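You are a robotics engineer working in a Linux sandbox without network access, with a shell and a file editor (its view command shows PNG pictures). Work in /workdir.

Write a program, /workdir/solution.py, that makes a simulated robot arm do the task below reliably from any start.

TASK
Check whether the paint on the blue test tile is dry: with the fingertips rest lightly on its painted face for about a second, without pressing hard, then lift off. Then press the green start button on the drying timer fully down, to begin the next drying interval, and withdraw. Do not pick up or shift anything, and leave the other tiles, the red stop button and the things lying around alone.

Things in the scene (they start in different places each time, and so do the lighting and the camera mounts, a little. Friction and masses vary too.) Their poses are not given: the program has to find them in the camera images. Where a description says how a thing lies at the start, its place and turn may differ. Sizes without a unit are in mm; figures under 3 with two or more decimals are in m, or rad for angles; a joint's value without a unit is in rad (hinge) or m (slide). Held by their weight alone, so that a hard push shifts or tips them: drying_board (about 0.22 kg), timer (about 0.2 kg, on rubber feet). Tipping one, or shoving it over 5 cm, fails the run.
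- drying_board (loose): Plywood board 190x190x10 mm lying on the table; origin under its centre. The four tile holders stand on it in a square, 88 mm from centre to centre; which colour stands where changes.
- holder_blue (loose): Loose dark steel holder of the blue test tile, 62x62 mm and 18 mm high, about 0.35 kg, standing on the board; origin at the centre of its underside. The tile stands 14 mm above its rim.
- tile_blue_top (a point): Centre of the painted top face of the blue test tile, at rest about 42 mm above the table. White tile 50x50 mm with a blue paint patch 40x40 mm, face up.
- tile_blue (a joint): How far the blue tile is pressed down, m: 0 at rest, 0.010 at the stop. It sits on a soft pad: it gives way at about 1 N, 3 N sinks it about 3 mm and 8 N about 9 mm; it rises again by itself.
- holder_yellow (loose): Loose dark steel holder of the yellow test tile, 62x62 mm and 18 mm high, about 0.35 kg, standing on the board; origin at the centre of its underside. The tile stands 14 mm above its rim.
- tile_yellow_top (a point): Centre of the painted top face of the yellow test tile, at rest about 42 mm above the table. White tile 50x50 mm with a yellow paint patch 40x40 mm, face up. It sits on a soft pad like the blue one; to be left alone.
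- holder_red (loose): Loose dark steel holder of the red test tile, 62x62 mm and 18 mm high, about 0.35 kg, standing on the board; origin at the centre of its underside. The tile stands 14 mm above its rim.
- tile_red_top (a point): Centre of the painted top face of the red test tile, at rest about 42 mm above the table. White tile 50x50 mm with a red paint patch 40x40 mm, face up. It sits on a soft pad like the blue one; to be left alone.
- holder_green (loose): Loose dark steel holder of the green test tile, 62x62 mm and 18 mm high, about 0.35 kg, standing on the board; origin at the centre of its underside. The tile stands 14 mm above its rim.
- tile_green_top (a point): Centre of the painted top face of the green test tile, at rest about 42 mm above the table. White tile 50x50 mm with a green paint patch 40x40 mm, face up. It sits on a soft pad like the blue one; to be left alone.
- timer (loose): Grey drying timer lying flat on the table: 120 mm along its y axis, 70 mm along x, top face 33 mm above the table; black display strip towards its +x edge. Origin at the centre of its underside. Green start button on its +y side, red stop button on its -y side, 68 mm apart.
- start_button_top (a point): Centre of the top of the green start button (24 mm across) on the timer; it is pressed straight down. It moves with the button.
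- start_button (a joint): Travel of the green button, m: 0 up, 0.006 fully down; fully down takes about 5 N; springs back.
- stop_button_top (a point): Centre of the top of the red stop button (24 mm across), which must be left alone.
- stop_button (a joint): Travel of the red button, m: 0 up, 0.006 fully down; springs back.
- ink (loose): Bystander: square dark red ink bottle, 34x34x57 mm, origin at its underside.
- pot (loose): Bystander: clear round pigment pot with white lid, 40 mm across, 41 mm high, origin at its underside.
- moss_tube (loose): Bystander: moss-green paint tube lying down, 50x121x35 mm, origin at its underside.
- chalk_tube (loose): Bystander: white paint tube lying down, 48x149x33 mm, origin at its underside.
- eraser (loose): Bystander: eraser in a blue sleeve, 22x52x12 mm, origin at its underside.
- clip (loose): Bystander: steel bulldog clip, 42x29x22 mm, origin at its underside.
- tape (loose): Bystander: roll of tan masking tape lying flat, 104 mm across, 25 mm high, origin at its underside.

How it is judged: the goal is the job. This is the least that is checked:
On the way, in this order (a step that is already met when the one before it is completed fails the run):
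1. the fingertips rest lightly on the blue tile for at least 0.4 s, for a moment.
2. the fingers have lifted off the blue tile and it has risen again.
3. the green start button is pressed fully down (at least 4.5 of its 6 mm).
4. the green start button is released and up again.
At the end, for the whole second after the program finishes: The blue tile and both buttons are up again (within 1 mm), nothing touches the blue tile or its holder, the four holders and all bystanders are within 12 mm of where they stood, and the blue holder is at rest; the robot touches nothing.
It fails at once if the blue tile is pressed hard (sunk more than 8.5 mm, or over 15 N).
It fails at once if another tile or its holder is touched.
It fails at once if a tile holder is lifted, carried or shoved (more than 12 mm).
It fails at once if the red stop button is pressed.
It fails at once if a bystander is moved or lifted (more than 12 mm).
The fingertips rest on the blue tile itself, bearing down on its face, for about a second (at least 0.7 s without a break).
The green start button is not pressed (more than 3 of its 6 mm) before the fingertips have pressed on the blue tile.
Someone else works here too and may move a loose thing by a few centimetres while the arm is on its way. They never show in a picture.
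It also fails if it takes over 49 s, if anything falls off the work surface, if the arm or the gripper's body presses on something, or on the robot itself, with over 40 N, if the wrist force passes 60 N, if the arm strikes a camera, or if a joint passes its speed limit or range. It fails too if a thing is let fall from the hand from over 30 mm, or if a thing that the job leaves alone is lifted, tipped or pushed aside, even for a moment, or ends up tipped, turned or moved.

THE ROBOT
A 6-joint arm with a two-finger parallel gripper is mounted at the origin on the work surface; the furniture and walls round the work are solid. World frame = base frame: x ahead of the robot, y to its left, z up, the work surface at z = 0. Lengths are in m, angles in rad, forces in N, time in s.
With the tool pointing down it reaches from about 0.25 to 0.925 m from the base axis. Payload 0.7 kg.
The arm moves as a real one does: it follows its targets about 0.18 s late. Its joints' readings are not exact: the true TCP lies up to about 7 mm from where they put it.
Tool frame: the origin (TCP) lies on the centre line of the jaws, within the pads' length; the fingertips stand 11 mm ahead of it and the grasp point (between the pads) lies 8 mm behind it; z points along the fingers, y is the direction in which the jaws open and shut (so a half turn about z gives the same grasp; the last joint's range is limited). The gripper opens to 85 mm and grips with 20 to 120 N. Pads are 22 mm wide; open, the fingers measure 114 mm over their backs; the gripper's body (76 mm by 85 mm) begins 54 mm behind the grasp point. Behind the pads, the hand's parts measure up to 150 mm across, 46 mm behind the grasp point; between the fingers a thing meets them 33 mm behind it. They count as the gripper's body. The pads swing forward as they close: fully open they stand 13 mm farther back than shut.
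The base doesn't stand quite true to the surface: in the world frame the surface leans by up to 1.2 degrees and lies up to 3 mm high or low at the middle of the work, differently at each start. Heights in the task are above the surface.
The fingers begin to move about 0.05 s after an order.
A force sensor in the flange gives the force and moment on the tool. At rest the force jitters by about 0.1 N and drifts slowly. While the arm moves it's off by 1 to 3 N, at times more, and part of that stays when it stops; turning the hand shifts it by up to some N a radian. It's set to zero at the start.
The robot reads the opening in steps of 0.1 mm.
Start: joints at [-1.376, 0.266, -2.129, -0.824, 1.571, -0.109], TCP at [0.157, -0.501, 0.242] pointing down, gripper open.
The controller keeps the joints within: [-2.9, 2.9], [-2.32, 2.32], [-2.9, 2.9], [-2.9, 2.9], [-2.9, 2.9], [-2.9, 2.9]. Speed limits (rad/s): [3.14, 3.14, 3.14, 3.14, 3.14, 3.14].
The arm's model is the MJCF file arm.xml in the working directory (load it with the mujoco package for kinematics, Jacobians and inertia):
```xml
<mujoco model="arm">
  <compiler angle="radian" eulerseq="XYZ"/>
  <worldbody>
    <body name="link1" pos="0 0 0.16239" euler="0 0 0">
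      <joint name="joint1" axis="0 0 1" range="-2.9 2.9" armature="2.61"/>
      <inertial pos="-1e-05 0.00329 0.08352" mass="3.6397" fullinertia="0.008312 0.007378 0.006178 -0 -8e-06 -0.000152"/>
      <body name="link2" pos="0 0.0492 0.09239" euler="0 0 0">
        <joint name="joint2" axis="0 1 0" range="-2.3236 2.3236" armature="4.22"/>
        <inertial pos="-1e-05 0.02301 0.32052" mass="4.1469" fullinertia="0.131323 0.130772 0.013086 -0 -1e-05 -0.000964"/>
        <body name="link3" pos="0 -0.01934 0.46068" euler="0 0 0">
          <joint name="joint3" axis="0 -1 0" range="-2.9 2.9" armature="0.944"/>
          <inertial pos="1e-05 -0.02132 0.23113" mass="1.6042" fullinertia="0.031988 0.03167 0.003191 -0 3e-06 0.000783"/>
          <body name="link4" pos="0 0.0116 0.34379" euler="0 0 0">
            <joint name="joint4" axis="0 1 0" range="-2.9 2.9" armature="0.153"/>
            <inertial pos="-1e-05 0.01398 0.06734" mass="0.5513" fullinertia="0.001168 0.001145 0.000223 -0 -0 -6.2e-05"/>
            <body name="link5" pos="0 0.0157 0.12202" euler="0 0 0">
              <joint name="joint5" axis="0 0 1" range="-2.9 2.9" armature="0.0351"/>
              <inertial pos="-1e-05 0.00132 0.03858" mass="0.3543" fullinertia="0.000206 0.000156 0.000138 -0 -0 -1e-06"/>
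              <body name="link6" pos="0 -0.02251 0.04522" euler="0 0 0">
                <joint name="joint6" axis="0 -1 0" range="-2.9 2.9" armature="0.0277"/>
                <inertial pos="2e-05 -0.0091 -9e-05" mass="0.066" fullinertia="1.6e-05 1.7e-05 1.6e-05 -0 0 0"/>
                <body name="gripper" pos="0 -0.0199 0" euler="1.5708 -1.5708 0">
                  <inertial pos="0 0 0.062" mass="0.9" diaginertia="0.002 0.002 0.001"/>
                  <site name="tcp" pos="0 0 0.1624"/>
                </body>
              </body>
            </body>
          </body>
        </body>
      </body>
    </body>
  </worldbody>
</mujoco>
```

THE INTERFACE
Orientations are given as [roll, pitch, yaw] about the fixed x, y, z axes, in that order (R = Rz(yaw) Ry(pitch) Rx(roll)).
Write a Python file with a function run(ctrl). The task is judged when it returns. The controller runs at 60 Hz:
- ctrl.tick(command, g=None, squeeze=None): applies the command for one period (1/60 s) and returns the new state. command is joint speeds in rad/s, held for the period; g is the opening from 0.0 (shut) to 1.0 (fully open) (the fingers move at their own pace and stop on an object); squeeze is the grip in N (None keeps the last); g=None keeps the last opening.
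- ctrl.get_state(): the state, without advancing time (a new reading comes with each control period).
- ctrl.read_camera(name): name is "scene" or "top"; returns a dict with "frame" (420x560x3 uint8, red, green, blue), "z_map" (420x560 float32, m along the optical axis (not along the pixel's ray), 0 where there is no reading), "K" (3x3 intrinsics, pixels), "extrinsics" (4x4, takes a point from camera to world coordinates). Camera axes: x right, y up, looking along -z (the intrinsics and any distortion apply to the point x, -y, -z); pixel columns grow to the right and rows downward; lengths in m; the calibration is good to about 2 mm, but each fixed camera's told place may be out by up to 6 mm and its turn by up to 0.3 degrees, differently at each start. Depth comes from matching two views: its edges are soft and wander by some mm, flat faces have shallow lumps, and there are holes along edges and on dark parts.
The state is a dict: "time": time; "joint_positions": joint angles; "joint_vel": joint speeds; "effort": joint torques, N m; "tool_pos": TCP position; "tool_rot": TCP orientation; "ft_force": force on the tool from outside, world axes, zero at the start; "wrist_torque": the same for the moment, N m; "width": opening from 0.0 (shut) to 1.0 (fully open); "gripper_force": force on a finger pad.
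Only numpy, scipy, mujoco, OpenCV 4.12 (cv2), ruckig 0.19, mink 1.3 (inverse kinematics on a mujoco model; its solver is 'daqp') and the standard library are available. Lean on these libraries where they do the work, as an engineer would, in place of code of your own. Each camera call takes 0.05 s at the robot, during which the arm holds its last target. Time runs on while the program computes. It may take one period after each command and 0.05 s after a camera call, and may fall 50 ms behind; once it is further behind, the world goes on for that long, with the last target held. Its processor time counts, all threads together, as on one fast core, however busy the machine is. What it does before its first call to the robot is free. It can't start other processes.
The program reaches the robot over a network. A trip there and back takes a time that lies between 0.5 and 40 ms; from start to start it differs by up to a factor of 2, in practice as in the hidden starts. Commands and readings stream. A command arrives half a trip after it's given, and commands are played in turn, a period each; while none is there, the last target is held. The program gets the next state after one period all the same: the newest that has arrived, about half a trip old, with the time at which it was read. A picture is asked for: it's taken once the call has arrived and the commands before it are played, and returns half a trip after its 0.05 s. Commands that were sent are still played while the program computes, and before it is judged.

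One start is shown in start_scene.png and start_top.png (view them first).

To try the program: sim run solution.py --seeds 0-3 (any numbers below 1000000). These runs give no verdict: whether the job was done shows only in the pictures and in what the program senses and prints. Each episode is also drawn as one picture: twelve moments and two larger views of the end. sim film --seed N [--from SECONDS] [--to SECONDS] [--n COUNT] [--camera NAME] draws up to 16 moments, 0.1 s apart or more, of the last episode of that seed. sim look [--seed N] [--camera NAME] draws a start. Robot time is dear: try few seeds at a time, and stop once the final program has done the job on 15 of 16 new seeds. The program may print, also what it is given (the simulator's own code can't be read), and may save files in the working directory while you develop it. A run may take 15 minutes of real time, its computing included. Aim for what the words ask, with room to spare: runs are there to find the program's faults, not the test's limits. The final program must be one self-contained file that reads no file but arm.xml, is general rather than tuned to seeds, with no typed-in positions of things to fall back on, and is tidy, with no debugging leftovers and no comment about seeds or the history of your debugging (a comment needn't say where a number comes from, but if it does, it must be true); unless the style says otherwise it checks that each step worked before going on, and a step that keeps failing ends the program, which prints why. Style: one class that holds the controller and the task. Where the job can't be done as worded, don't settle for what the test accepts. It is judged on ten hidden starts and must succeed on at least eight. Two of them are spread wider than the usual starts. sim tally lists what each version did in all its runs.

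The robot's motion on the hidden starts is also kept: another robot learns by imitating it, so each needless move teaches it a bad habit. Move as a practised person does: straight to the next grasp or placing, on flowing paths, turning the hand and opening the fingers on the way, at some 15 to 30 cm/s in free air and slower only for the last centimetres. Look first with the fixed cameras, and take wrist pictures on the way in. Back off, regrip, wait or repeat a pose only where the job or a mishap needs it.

```bash
cd /workdir; ls -la; sim --help; nproc
```

View /workdir/start_scene.png

View /workdir/start_top.png

```text
total 664
drwxr-xr-x  3 agent agent   4096 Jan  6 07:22 .
drwxr-xr-x 23 root  root    4096 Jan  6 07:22 ..
-rw-r--r--  1 agent agent   2070 Jan  1  1970 arm.xml
drwxr-xr-x  2 agent agent   4096 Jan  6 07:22 pics
-rw-r--r--  1 agent agent 287008 Jan  1  1970 start_scene.png
-rw-r--r--  1 agent agent 369428 Jan  1  1970 start_top.png
usage: sim [-h] {run,look,film,tally} ...

positional arguments:
  {run,look,film,tally}

options:
  -h, --help            show this help message and exit
4
```

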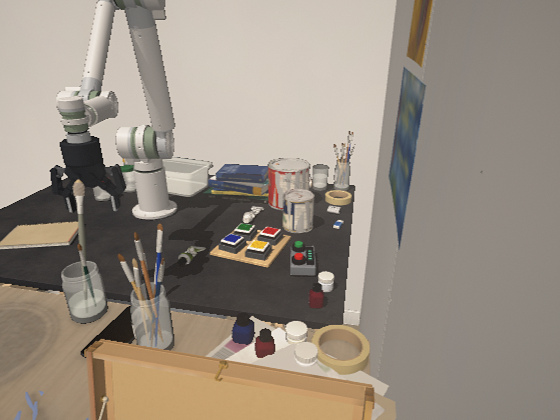

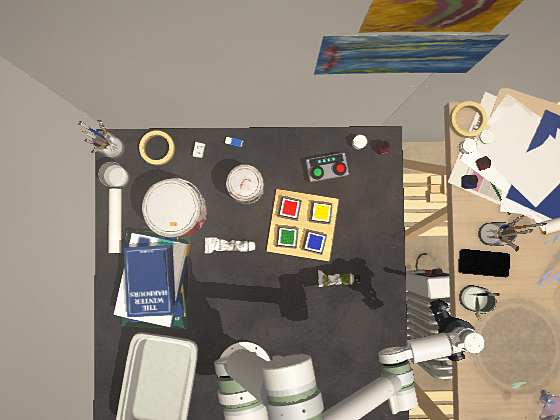

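```bash
cd /workdir; sim run --help; sim look --help; sim film --help; ls pics
cat > grab.py <<'E'
import numpy as np, pickle, time
def run(ctrl):
    s=ctrl.get_state()
    d={'s':s}
    for n in ('top','scene'):
        d[n]=ctrl.read_camera(n)
    d['top2']=ctrl.read_camera('top')
    print(s, ctrl.get_state()['time'])
    k=int(abs(d['top']['extrinsics'][0,3])*1e6)
    print(k)
    pickle.dump(d,open(f'/workdir/data/g{k}.pkl','wb'))
    print({k:v for k,v in d['top'].items() if k not in('frame','z_map')})
    print({k:v for k,v in d['scene'].items() if k not in('frame','z_map')})
E
mkdir -p data; sim run grab.py --seeds 0-1; ls data pics
```

```text
usage: sim run [-h] [--seeds SEEDS] [--film] program

positional arguments:
  program

options:
  -h, --help     show this help message and exit
  --seeds SEEDS
  --film
usage: sim look [-h] [--seed SEED] [--camera CAMERA]

options:
  -h, --help       show this help message and exit
  --seed SEED
  --camera CAMERA
usage: sim film [-h] [--seed SEED] [--from START] [--to STOP] [--n N]
                [--camera CAMERA]

options:
  -h, --help       show this help message and exit
  --seed SEED
  --from START
  --to STOP
  --n N
  --camera CAMERA
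seed 0: ran (1.5 s)
  peaks (forces smoothed over 0.04 s; joint_speed as a share of its limit): {'wrist_N': 0.01, 'joint_speed': 0.0}
  printed:
    {'time': 0.0, 'joint_positions': array([-1.37610754,  0.26619492, -2.12904991, -0.82313101,  1.57080152,
           -0.10912506]), 'joint_vel': array([ 3.30930013e-04, -2.51230842e-04, -7.01182790e-04, -1.62713470e-03,
           -9.35316978e-04, -8.48935676e-06]), 'effort': array([-6.38929914e-02, -1.64540460e+01,  1.14541552e+01, -2.52749592e+00,
           -4.44581093e-03,  2.10958198e-03]), 'tool_pos': array([ 0.15698626, -0.50066575,  0.24180267]), 'tool_rot': array([-3.14144401e+00,  1.30908369e-03, -1.26698239e+00]), 'ft_force': array([0., 0., 0.]), 'wrist_torque': array([-3.12680559e-05, -4.39951536e-04,  2.66131260e-04]), 'gripper_force': 0.0, 'width': 1.0} 0.1917
    377924
    {'K': array([[564.88149973,   0.        , 273.66226767],
           [  0.        , 564.88149973, 204.46835278],
           [  0.        ,   0.        ,   1.        ]]), 'extrinsics': array([[ 0.0026808 ,  0.99773586, -0.06720099,  0.37792489],
           [-0.99994837,  0.00201592, -0.0099597 , -0.07666432],
           [-0.00980167,  0.06722422,  0.99768975,  1.69637106],
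           [ 0.        ,  0.        ,  0.        ,  1.        ]])}
    {'K': array([[390.2798372 ,   0.        , 276.98340755],
           [  0.        , 390.2798372 , 213.44379164],
           [  0.        ,   0.        ,   1.        ]]), 'extrinsics': array([[ 0.98016486, -0.05654655,  0.18994559,  0.70365445],
           [ 0.19658244,  0.39899942, -0.89563096, -1.22985704],
           [-0.02514334,  0.91520596,  0.40220127,  0.58474327],
           [ 0.        ,  0.        ,  0.        ,  1.        ]])}
seed 1: ran (1.47 s)
  peaks (forces smoothed over 0.04 s; joint_speed as a share of its limit): {'wrist_N': 0.04, 'joint_speed': 0.0}
  printed:
    {'time': 0.0, 'joint_positions': array([-1.37610732,  0.26620958, -2.12906296, -0.82314552,  1.57079709,
           -0.10909401]), 'joint_vel': array([-1.95669744e-04,  9.89777815e-05, -1.39438580e-03, -9.80312465e-04,
            7.36054472e-04,  4.18524144e-04]), 'effort': array([ 2.79957629e-01, -2.14464922e+01,  1.13684640e+01, -2.51809433e+00,
            1.72606389e-02,  4.91628478e-03]), 'tool_pos': array([ 0.15698487, -0.50066276,  0.24179222]), 'tool_rot': array([-3.14144701e+00,  1.32270634e-03, -1.26701321e+00]), 'ft_force': array([0., 0., 0.]), 'wrist_torque': array([0.00509929, 0.00339933, 0.00192147]), 'gripper_force': 0.0, 'width': 1.0} 0.175
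    405097
    {'K': array([[564.88149973,   0.        , 273.66226767],
           [  0.        , 564.88149973, 204.46835278],
           [  0.        ,   0.        ,   1.        ]]), 'extrinsics': array([[-0.01922799,  0.99932964, -0.03115362,  0.40509719],
           [-0.99980205, -0.01905903,  0.00571151, -0.0666207 ],
           [ 0.00511393,  0.03125728,  0.99949829,  1.69037333],
           [ 0.        ,  0.        ,  0.        ,  1.        ]])}
    {'K': array([[390.2798372 ,   0.        , 276.98340755],
           [  0.        , 390.2798372 , 213.44379164],
           [  0.        ,   0.        ,   1.        ]]), 'extrinsics': array([[ 0.98179498, -0.06437325,  0.17870285,  0.72949582],
           [ 0.1891994 ,  0.4146419 , -0.89009869, -1.20423752],
           [-0.01679914,  0.9077049 ,  0.41927272,  0.59463141],
           [ 0.        ,  0.        ,  0.        ,  1.        ]])}
2 run
data:
g377924.pkl
g405097.pkl

pics:
```

```bash
cd /workdir; sed -i '/print(/d' grab.py; sim run grab.py --seeds 2-9 | grep -c ran; ls data
cat > v.py <<'E'
import numpy as np, pickle, glob, cv2, os
fs=sorted(glob.glob('data/g*.pkl'),key=os.path.getmtime)
def cloud(c):
    z=c['z_map'];K=c['K'];T=c['extrinsics']
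    v,u=np.mgrid[:420,:560]
    P=np.stack([(u-K[0,2])/K[0,0]*z,-(v-K[1,2])/K[0,0]*z,-z],-1)
    return P@T[:3,:3].T+T[:3,3]
if __name__=='__main__':
  ims=[];ims2=[]
  for f in fs:
    d=pickle.load(open(f,'rb'))
    ims.append(cv2.resize(d['top']['frame'][100:340,150:450,::-1],None,fx=1.6,fy=1.6,interpolation=cv2.INTER_CUBIC))
    ims2.append(cv2.resize(d['scene']['frame'][110:350,100:400,::-1],None,fx=1.6,fy=1.6,interpolation=cv2.INTER_CUBIC))
  for n,I in(('a',ims),('b',ims2)):
    I=I+[I[0]*0]*(12-len(I))
    cv2.imwrite(f'{n}.png',np.vstack([np.hstack(I[i:i+4]) for i in (0,4,8)]))
E
python v.py
```

View /workdir/a.png

View /workdir/b.png

```text
8
g344667.pkl
g354361.pkl
g357339.pkl
g362633.pkl
g364480.pkl
g374361.pkl
g377924.pkl
g385998.pkl
g399122.pkl
g405097.pkl
```

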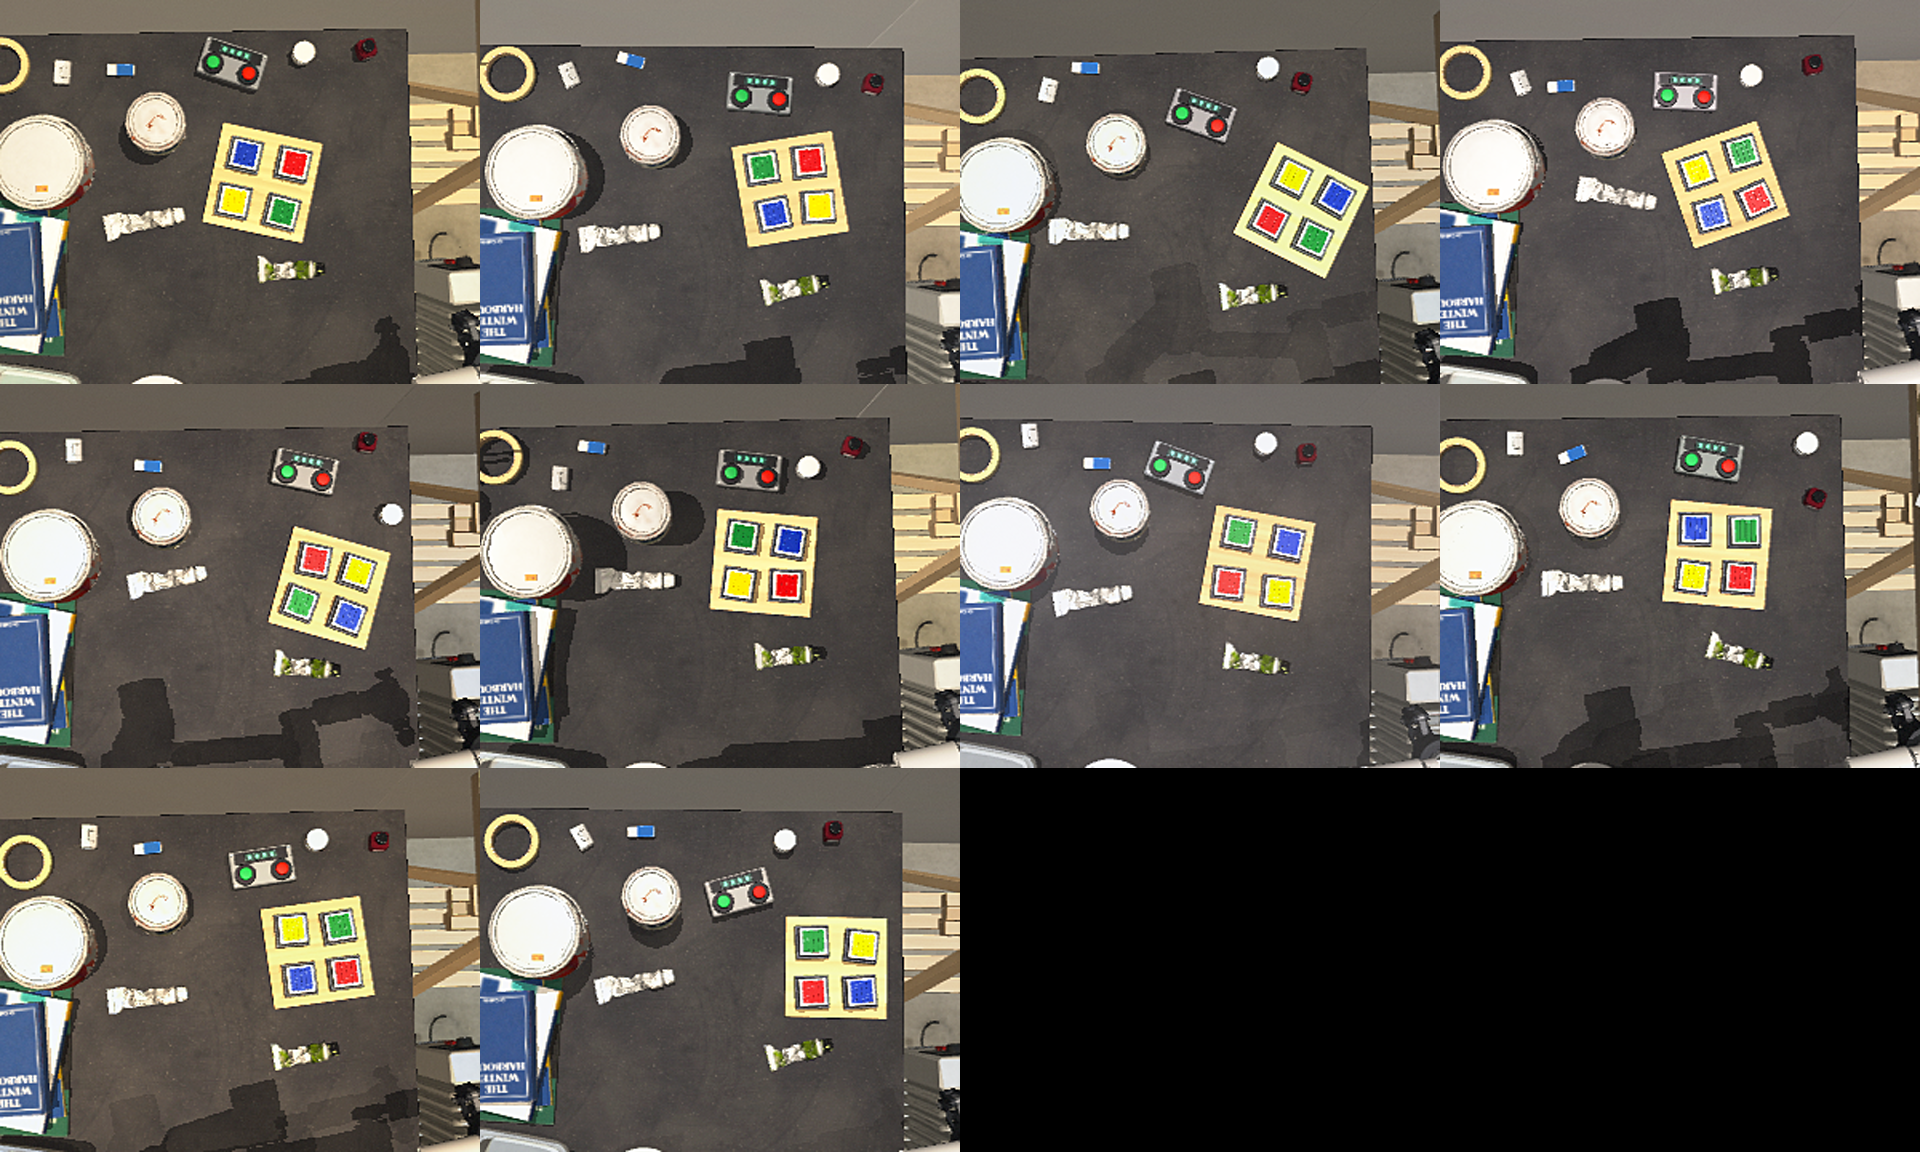

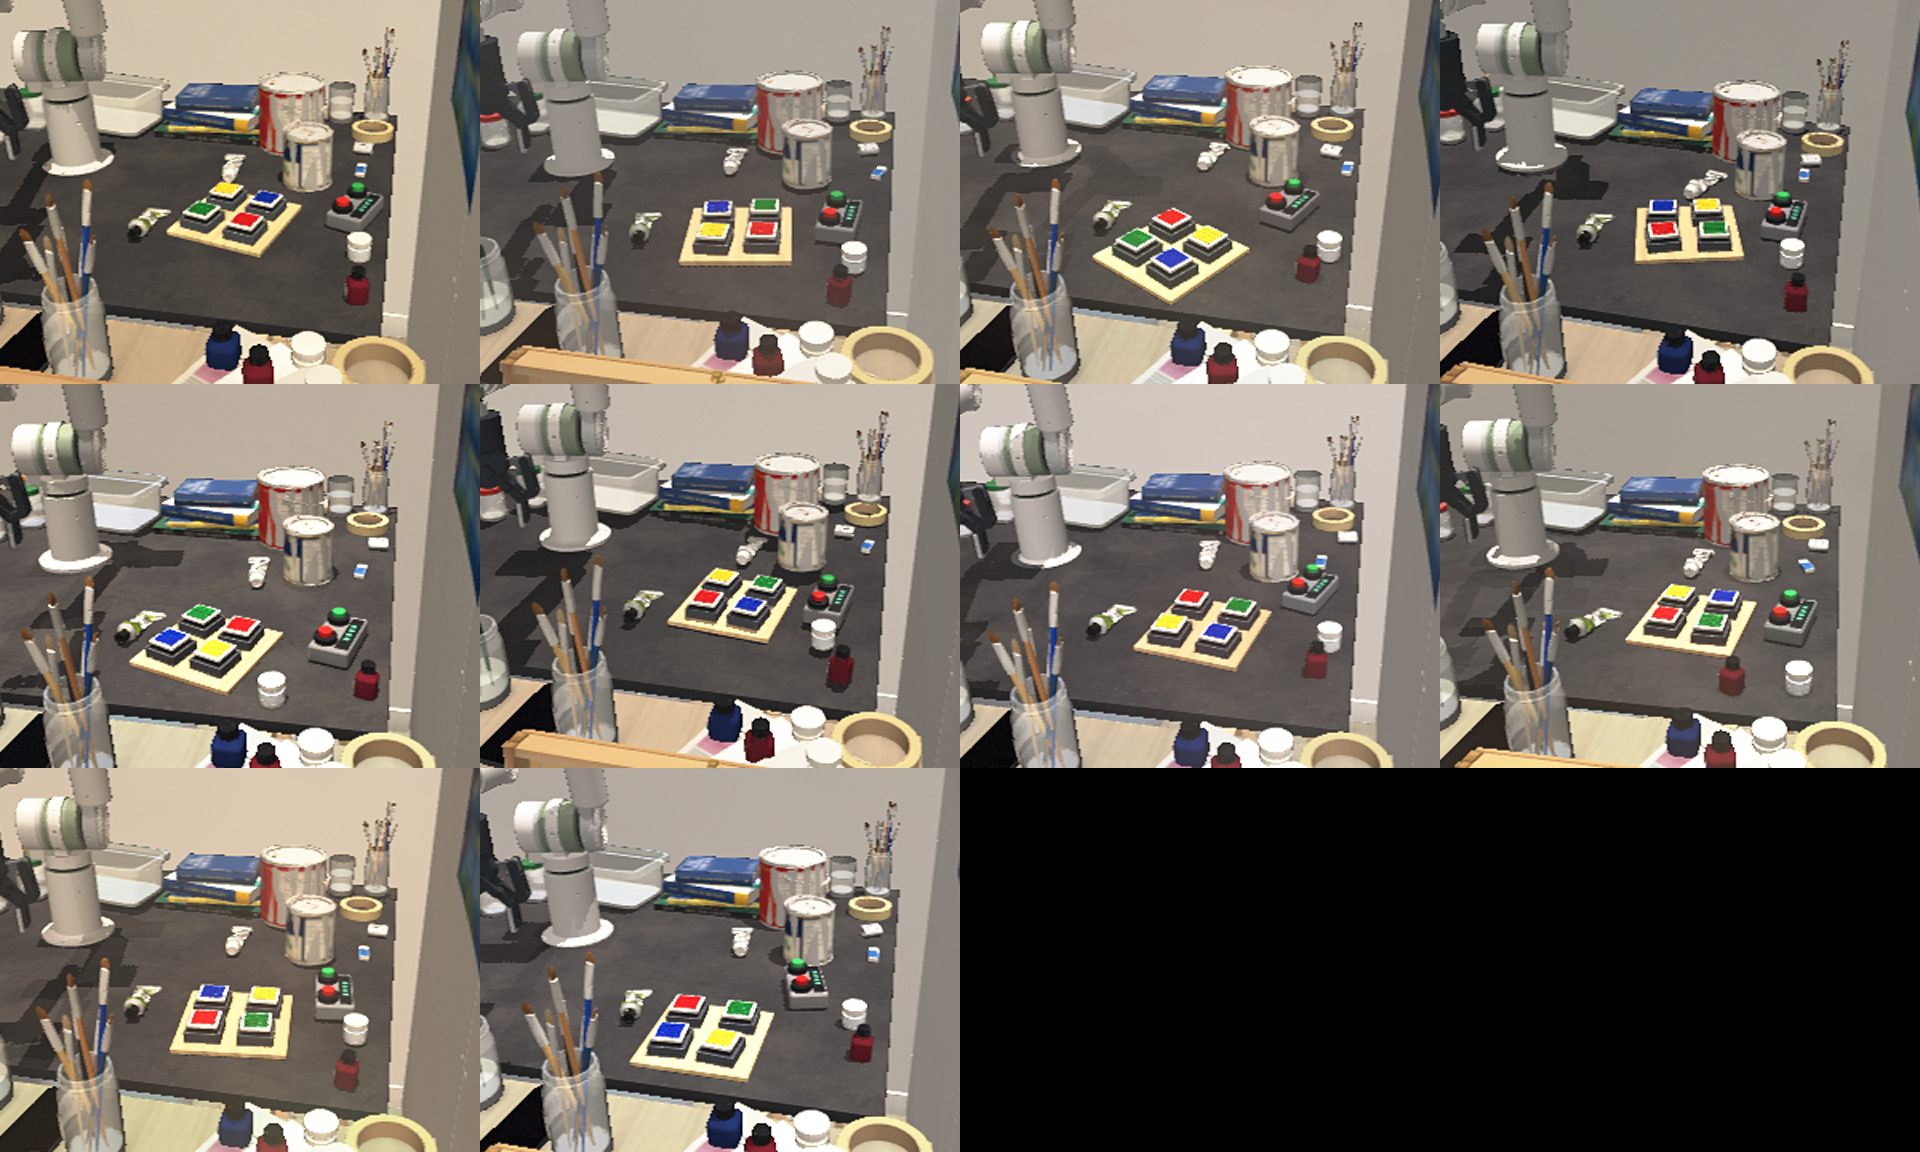

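```bash
cd /workdir; cat > v2.py <<'E'
from v import *
np.set_printoptions(precision=4,suppress=True,linewidth=150)
import matplotlib
E
python v2.py; cat > v2.py <<'E'
from v import *
np.set_printoptions(precision=4,suppress=True,linewidth=170)
d=pickle.load(open(fs[6],'rb'))
o=[]
for n in ('top','scene'):
    P=cloud(d[n]); h=np.clip((P[...,2]+.02)/.2*255,0,255).astype(np.uint8)
    im=cv2.applyColorMap(h,cv2.COLORMAP_TURBO); im[d[n]['z_map']==0]=0
    o.append(cv2.resize(im,None,fx=1.7,fy=1.7,interpolation=0))
cv2.imwrite('a.png',np.hstack(o))
for f in fs:
  d=pickle.load(open(f,'rb')); print(f)
  for n in ('top','scene'):
    P=cloud(d[n]); hsv=cv2.cvtColor(d[n]['frame'],cv2.COLOR_RGB2HSV).astype(int)
    ok=(d[n]['z_map']>0)&(P[...,0]>.2)&(P[...,0]<.85)&(abs(P[...,1]+.1)<.3)&(P[...,2]>.02)&(P[...,2]<.07)
    for nm,lo,hi in(('blue',105,130),('green',50,85)):
        m=((hsv[...,0]>=lo)&(hsv[...,0]<=hi)&(hsv[...,1]>110)&(hsv[...,2]>70)&ok).astype(np.uint8)
        k,l,st,c=cv2.connectedComponentsWithStats(m)
        for i in range(1,k):
            if st[i,4]>14: print('  ',n,nm,st[i,4],P[l==i].mean(0),P[l==i][:,2].std().round(4),np.median(hsv[l==i],0))
E
python v2.py
```

View /workdir/a.png

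```text
data/g405097.pkl
   top blue 175 [ 0.4799 -0.1628  0.0377] 0.0046 [114. 201. 191.]
   top blue 42 [0.2765 0.1823 0.0558] 0.0049 [109.  157.5  80.5]
   top blue 25 [0.2094 0.1911 0.0373] 0.0066 [108. 152. 124.]
   top green 53 [ 0.6503 -0.1065  0.043 ] 0.0041 [ 65. 193. 212.]
   top green 179 [ 0.3725 -0.2283  0.039 ] 0.0039 [ 65. 193. 154.]
   scene blue 73 [0.2821 0.1676 0.0641] 0.0051 [108. 147.  97.]
   scene blue 66 [ 0.485  -0.1687  0.038 ] 0.0039 [115. 222. 151.]
   scene green 34 [ 0.6574 -0.1224  0.0489] 0.004 [ 65.  168.  136.5]
   scene green 18 [ 0.6746 -0.1679  0.0364] 0.0016 [ 72. 117. 166.]
   scene green 80 [ 0.3795 -0.2373  0.0423] 0.0035 [ 65. 190. 122.]
data/g377924.pkl
   top blue 172 [ 0.4058 -0.2356  0.0403] 0.0039 [115.  196.5 208. ]
   top green 55 [ 0.6211 -0.1758  0.0538] 0.0042 [ 67. 185. 209.]
   top green 172 [ 0.4908 -0.2144  0.0417] 0.0037 [ 66. 182. 160.]
   top green 40 [0.3861 0.1743 0.0286] 0.0063 [ 74. 119. 114.]
   scene blue 17 [0.6877 0.0206 0.0254] 0.0017 [108. 152. 189.]
   scene blue 73 [ 0.4026 -0.2343  0.05  ] 0.0044 [119. 171. 175.]
   scene green 33 [ 0.6179 -0.1761  0.0599] 0.0047 [ 64. 136. 158.]
   scene green 74 [ 0.4891 -0.2178  0.0523] 0.0014 [ 60.  140.  134.5]
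data/g399122.pkl
   top blue 67 [ 0.4301 -0.393   0.0406] 0.0042 [115. 203. 219.]
   top blue 19 [0.2105 0.1841 0.04  ] 0.0043 [109. 168. 132.]
   top green 53 [ 0.5915 -0.1277  0.0488] 0.0046 [ 67. 193. 230.]
   top green 177 [ 0.3547 -0.3617  0.0399] 0.0048 [ 65. 190. 172.]
   scene blue 28 [ 0.4296 -0.393   0.0485] 0.0017 [117. 188. 194.]
   scene green 29 [ 0.5921 -0.1301  0.0541] 0.007 [ 63. 132. 143.]
   scene green 106 [ 0.3572 -0.3663  0.0501] 0.002 [ 62. 159. 149.]
data/g344667.pkl
   top blue 150 [ 0.3805 -0.2095  0.0371] 0.0039 [115. 156. 238.]
   top blue 20 [0.2777 0.1669 0.0552] 0.0035 [109.5 154.5  80. ]
   top blue 18 [0.2119 0.1757 0.0284] 0.0042 [109.  165.5 153. ]
   top green 51 [ 0.6011 -0.1294  0.0515] 0.0041 [ 68. 179. 236.]
   top green 151 [ 0.4949 -0.2681  0.0389] 0.004 [ 65. 148. 191.]
   scene blue 66 [0.272  0.1771 0.0468] 0.0036 [109.  151.   87.5]
   scene blue 66 [ 0.3796 -0.1989  0.0289] 0.0022 [115.  221.  171.5]
   scene green 36 [ 0.5997 -0.1146  0.0395] 0.0064 [ 66.  167.5 124. ]
   scene green 20 [ 0.6303 -0.1575  0.0298] 0.0015 [ 76.  118.  148.5]
   scene green 89 [ 0.495  -0.261   0.0328] 0.0015 [ 66. 186. 134.]
data/g354361.pkl
   top blue 168 [ 0.3531 -0.3522  0.0301] 0.0042 [115.  172.5 232. ]
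   top blue 31 [0.2119 0.183  0.0351] 0.0074 [109. 159. 137.]
   top green 51 [ 0.6241 -0.2447  0.0449] 0.0048 [ 67. 176. 246.]
   top green 164 [ 0.38   -0.2644  0.0345] 0.0043 [ 63. 155. 200.]
   scene blue 74 [0.2753 0.1695 0.0619] 0.0044 [109.  146.5 107.5]
   scene blue 111 [ 0.3551 -0.355   0.035 ] 0.0027 [115. 220. 219.]
   scene green 85 [ 0.3812 -0.2647  0.0357] 0.0023 [ 65. 190. 168.]
   scene green 46 [ 0.6256 -0.2462  0.0451] 0.0047 [ 66.  164.5 190. ]
data/g357339.pkl
   top blue 172 [ 0.4875 -0.2807  0.0375] 0.0038 [115. 220. 185.]
   top blue 15 [0.2093 0.1869 0.0442] 0.0064 [109. 157.  74.]
   top green 52 [ 0.618  -0.174   0.0515] 0.0046 [ 66.  184.5 206.5]
   top green 164 [ 0.5001 -0.1924  0.0398] 0.0039 [ 66.  212.5 142. ]
   scene blue 118 [0.266  0.1805 0.0547] 0.0093 [109. 149.  79.]
   scene blue 90 [ 0.4793 -0.2764  0.0369] 0.002 [115.  212.5 185. ]
   scene green 38 [ 0.6091 -0.1661  0.0463] 0.0051 [ 66. 158. 156.]
   scene green 61 [ 0.4907 -0.1844  0.0363] 0.0035 [ 65. 186. 139.]
data/g385998.pkl
   top blue 171 [ 0.4927 -0.3248  0.042 ] 0.0043 [116. 161. 233.]
   top blue 25 [0.2623 0.1745 0.0614] 0.0048 [110. 138.  78.]
   top blue 30 [0.211  0.1799 0.0362] 0.0048 [110. 163. 152.]
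   top green 51 [ 0.6292 -0.0825  0.055 ] 0.005 [ 68. 165. 240.]
   top green 156 [ 0.5098 -0.2342  0.0406] 0.0043 [ 63. 140. 193.]
   scene blue 29 [0.2956 0.1666 0.0673] 0.0028 [111. 126. 110.]
   scene blue 22 [0.2289 0.1798 0.0508] 0.0028 [112.  118.   82.5]
   scene blue 109 [ 0.4923 -0.3248  0.0469] 0.0014 [118. 185. 196.]
   scene green 30 [ 0.6281 -0.0809  0.0532] 0.0048 [ 65.  145.5 194.5]
   scene green 81 [ 0.5092 -0.2336  0.0466] 0.0018 [ 61. 150. 143.]
data/g362633.pkl
   top blue 21 [0.6522 0.015  0.0226] 0.0025 [107. 187. 204.]
   top blue 172 [ 0.5091 -0.202   0.0404] 0.0041 [115.  186.5 227. ]
   top blue 32 [0.2117 0.1827 0.0335] 0.0047 [109.  171.  133.5]
   top green 52 [ 0.6333 -0.1948  0.0526] 0.0043 [ 68. 184. 240.]
   top green 173 [ 0.5031 -0.2936  0.0383] 0.004 [ 65. 173. 175.]
   top green 43 [0.386  0.174  0.0305] 0.0092 [ 75. 126.  98.]
   scene blue 53 [0.2667 0.1776 0.0656] 0.0022 [110. 126. 103.]
   scene blue 74 [ 0.5047 -0.2018  0.0414] 0.0023 [117.  188.  213.5]
   scene green 36 [ 0.628  -0.1984  0.052 ] 0.0033 [ 65.  149.5 168.5]
   scene green 91 [ 0.4975 -0.2922  0.0393] 0.002 [ 61. 153. 157.]
data/g364480.pkl
   top blue 168 [ 0.3968 -0.2703  0.0396] 0.0042 [115. 175. 222.]
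   top blue 22 [0.2095 0.1814 0.0366] 0.0043 [108.  158.  140.5]
   top green 53 [ 0.5944 -0.1741  0.051 ] 0.0047 [ 65. 182. 241.]
   top green 166 [ 0.4931 -0.3457  0.0407] 0.0041 [ 63. 174. 180.]
   top green 24 [0.384  0.1712 0.0309] 0.0084 [ 71.  118.5 123.5]
   scene blue 82 [ 0.4021 -0.268   0.0366] 0.0026 [118. 177. 186.]
   scene green 34 [ 0.5987 -0.1702  0.0438] 0.0054 [ 62.5 139.5 182.5]
   scene green 100 [ 0.4999 -0.3456  0.0389] 0.0013 [ 58. 145. 151.]
data/g374361.pkl
   top blue 115 [ 0.3804 -0.3879  0.0455] 0.0037 [115. 193. 218.]
   top blue 40 [0.2151 0.1857 0.0369] 0.0058 [108.  166.  135.5]
   top green 51 [ 0.5453 -0.1386  0.0532] 0.0049 [ 67. 175. 243.]
   top green 165 [ 0.4734 -0.3069  0.0429] 0.004 [ 65. 168. 178.]
   scene blue 101 [0.2765 0.1757 0.0593] 0.0085 [110. 152.  94.]
   scene blue 82 [ 0.3714 -0.3881  0.0472] 0.0016 [115. 222. 215.]
   scene green 44 [ 0.5345 -0.1359  0.0517] 0.0066 [ 67.  162.5 173.5]
   scene green 96 [ 0.4632 -0.3056  0.045 ] 0.002 [ 66.  187.5 155. ]
Traceback (most recent call last):
  File "/workdir/v2.py", line 3, in <module>
    import matplotlib
ModuleNotFoundError: No module named 'matplotlib'
```

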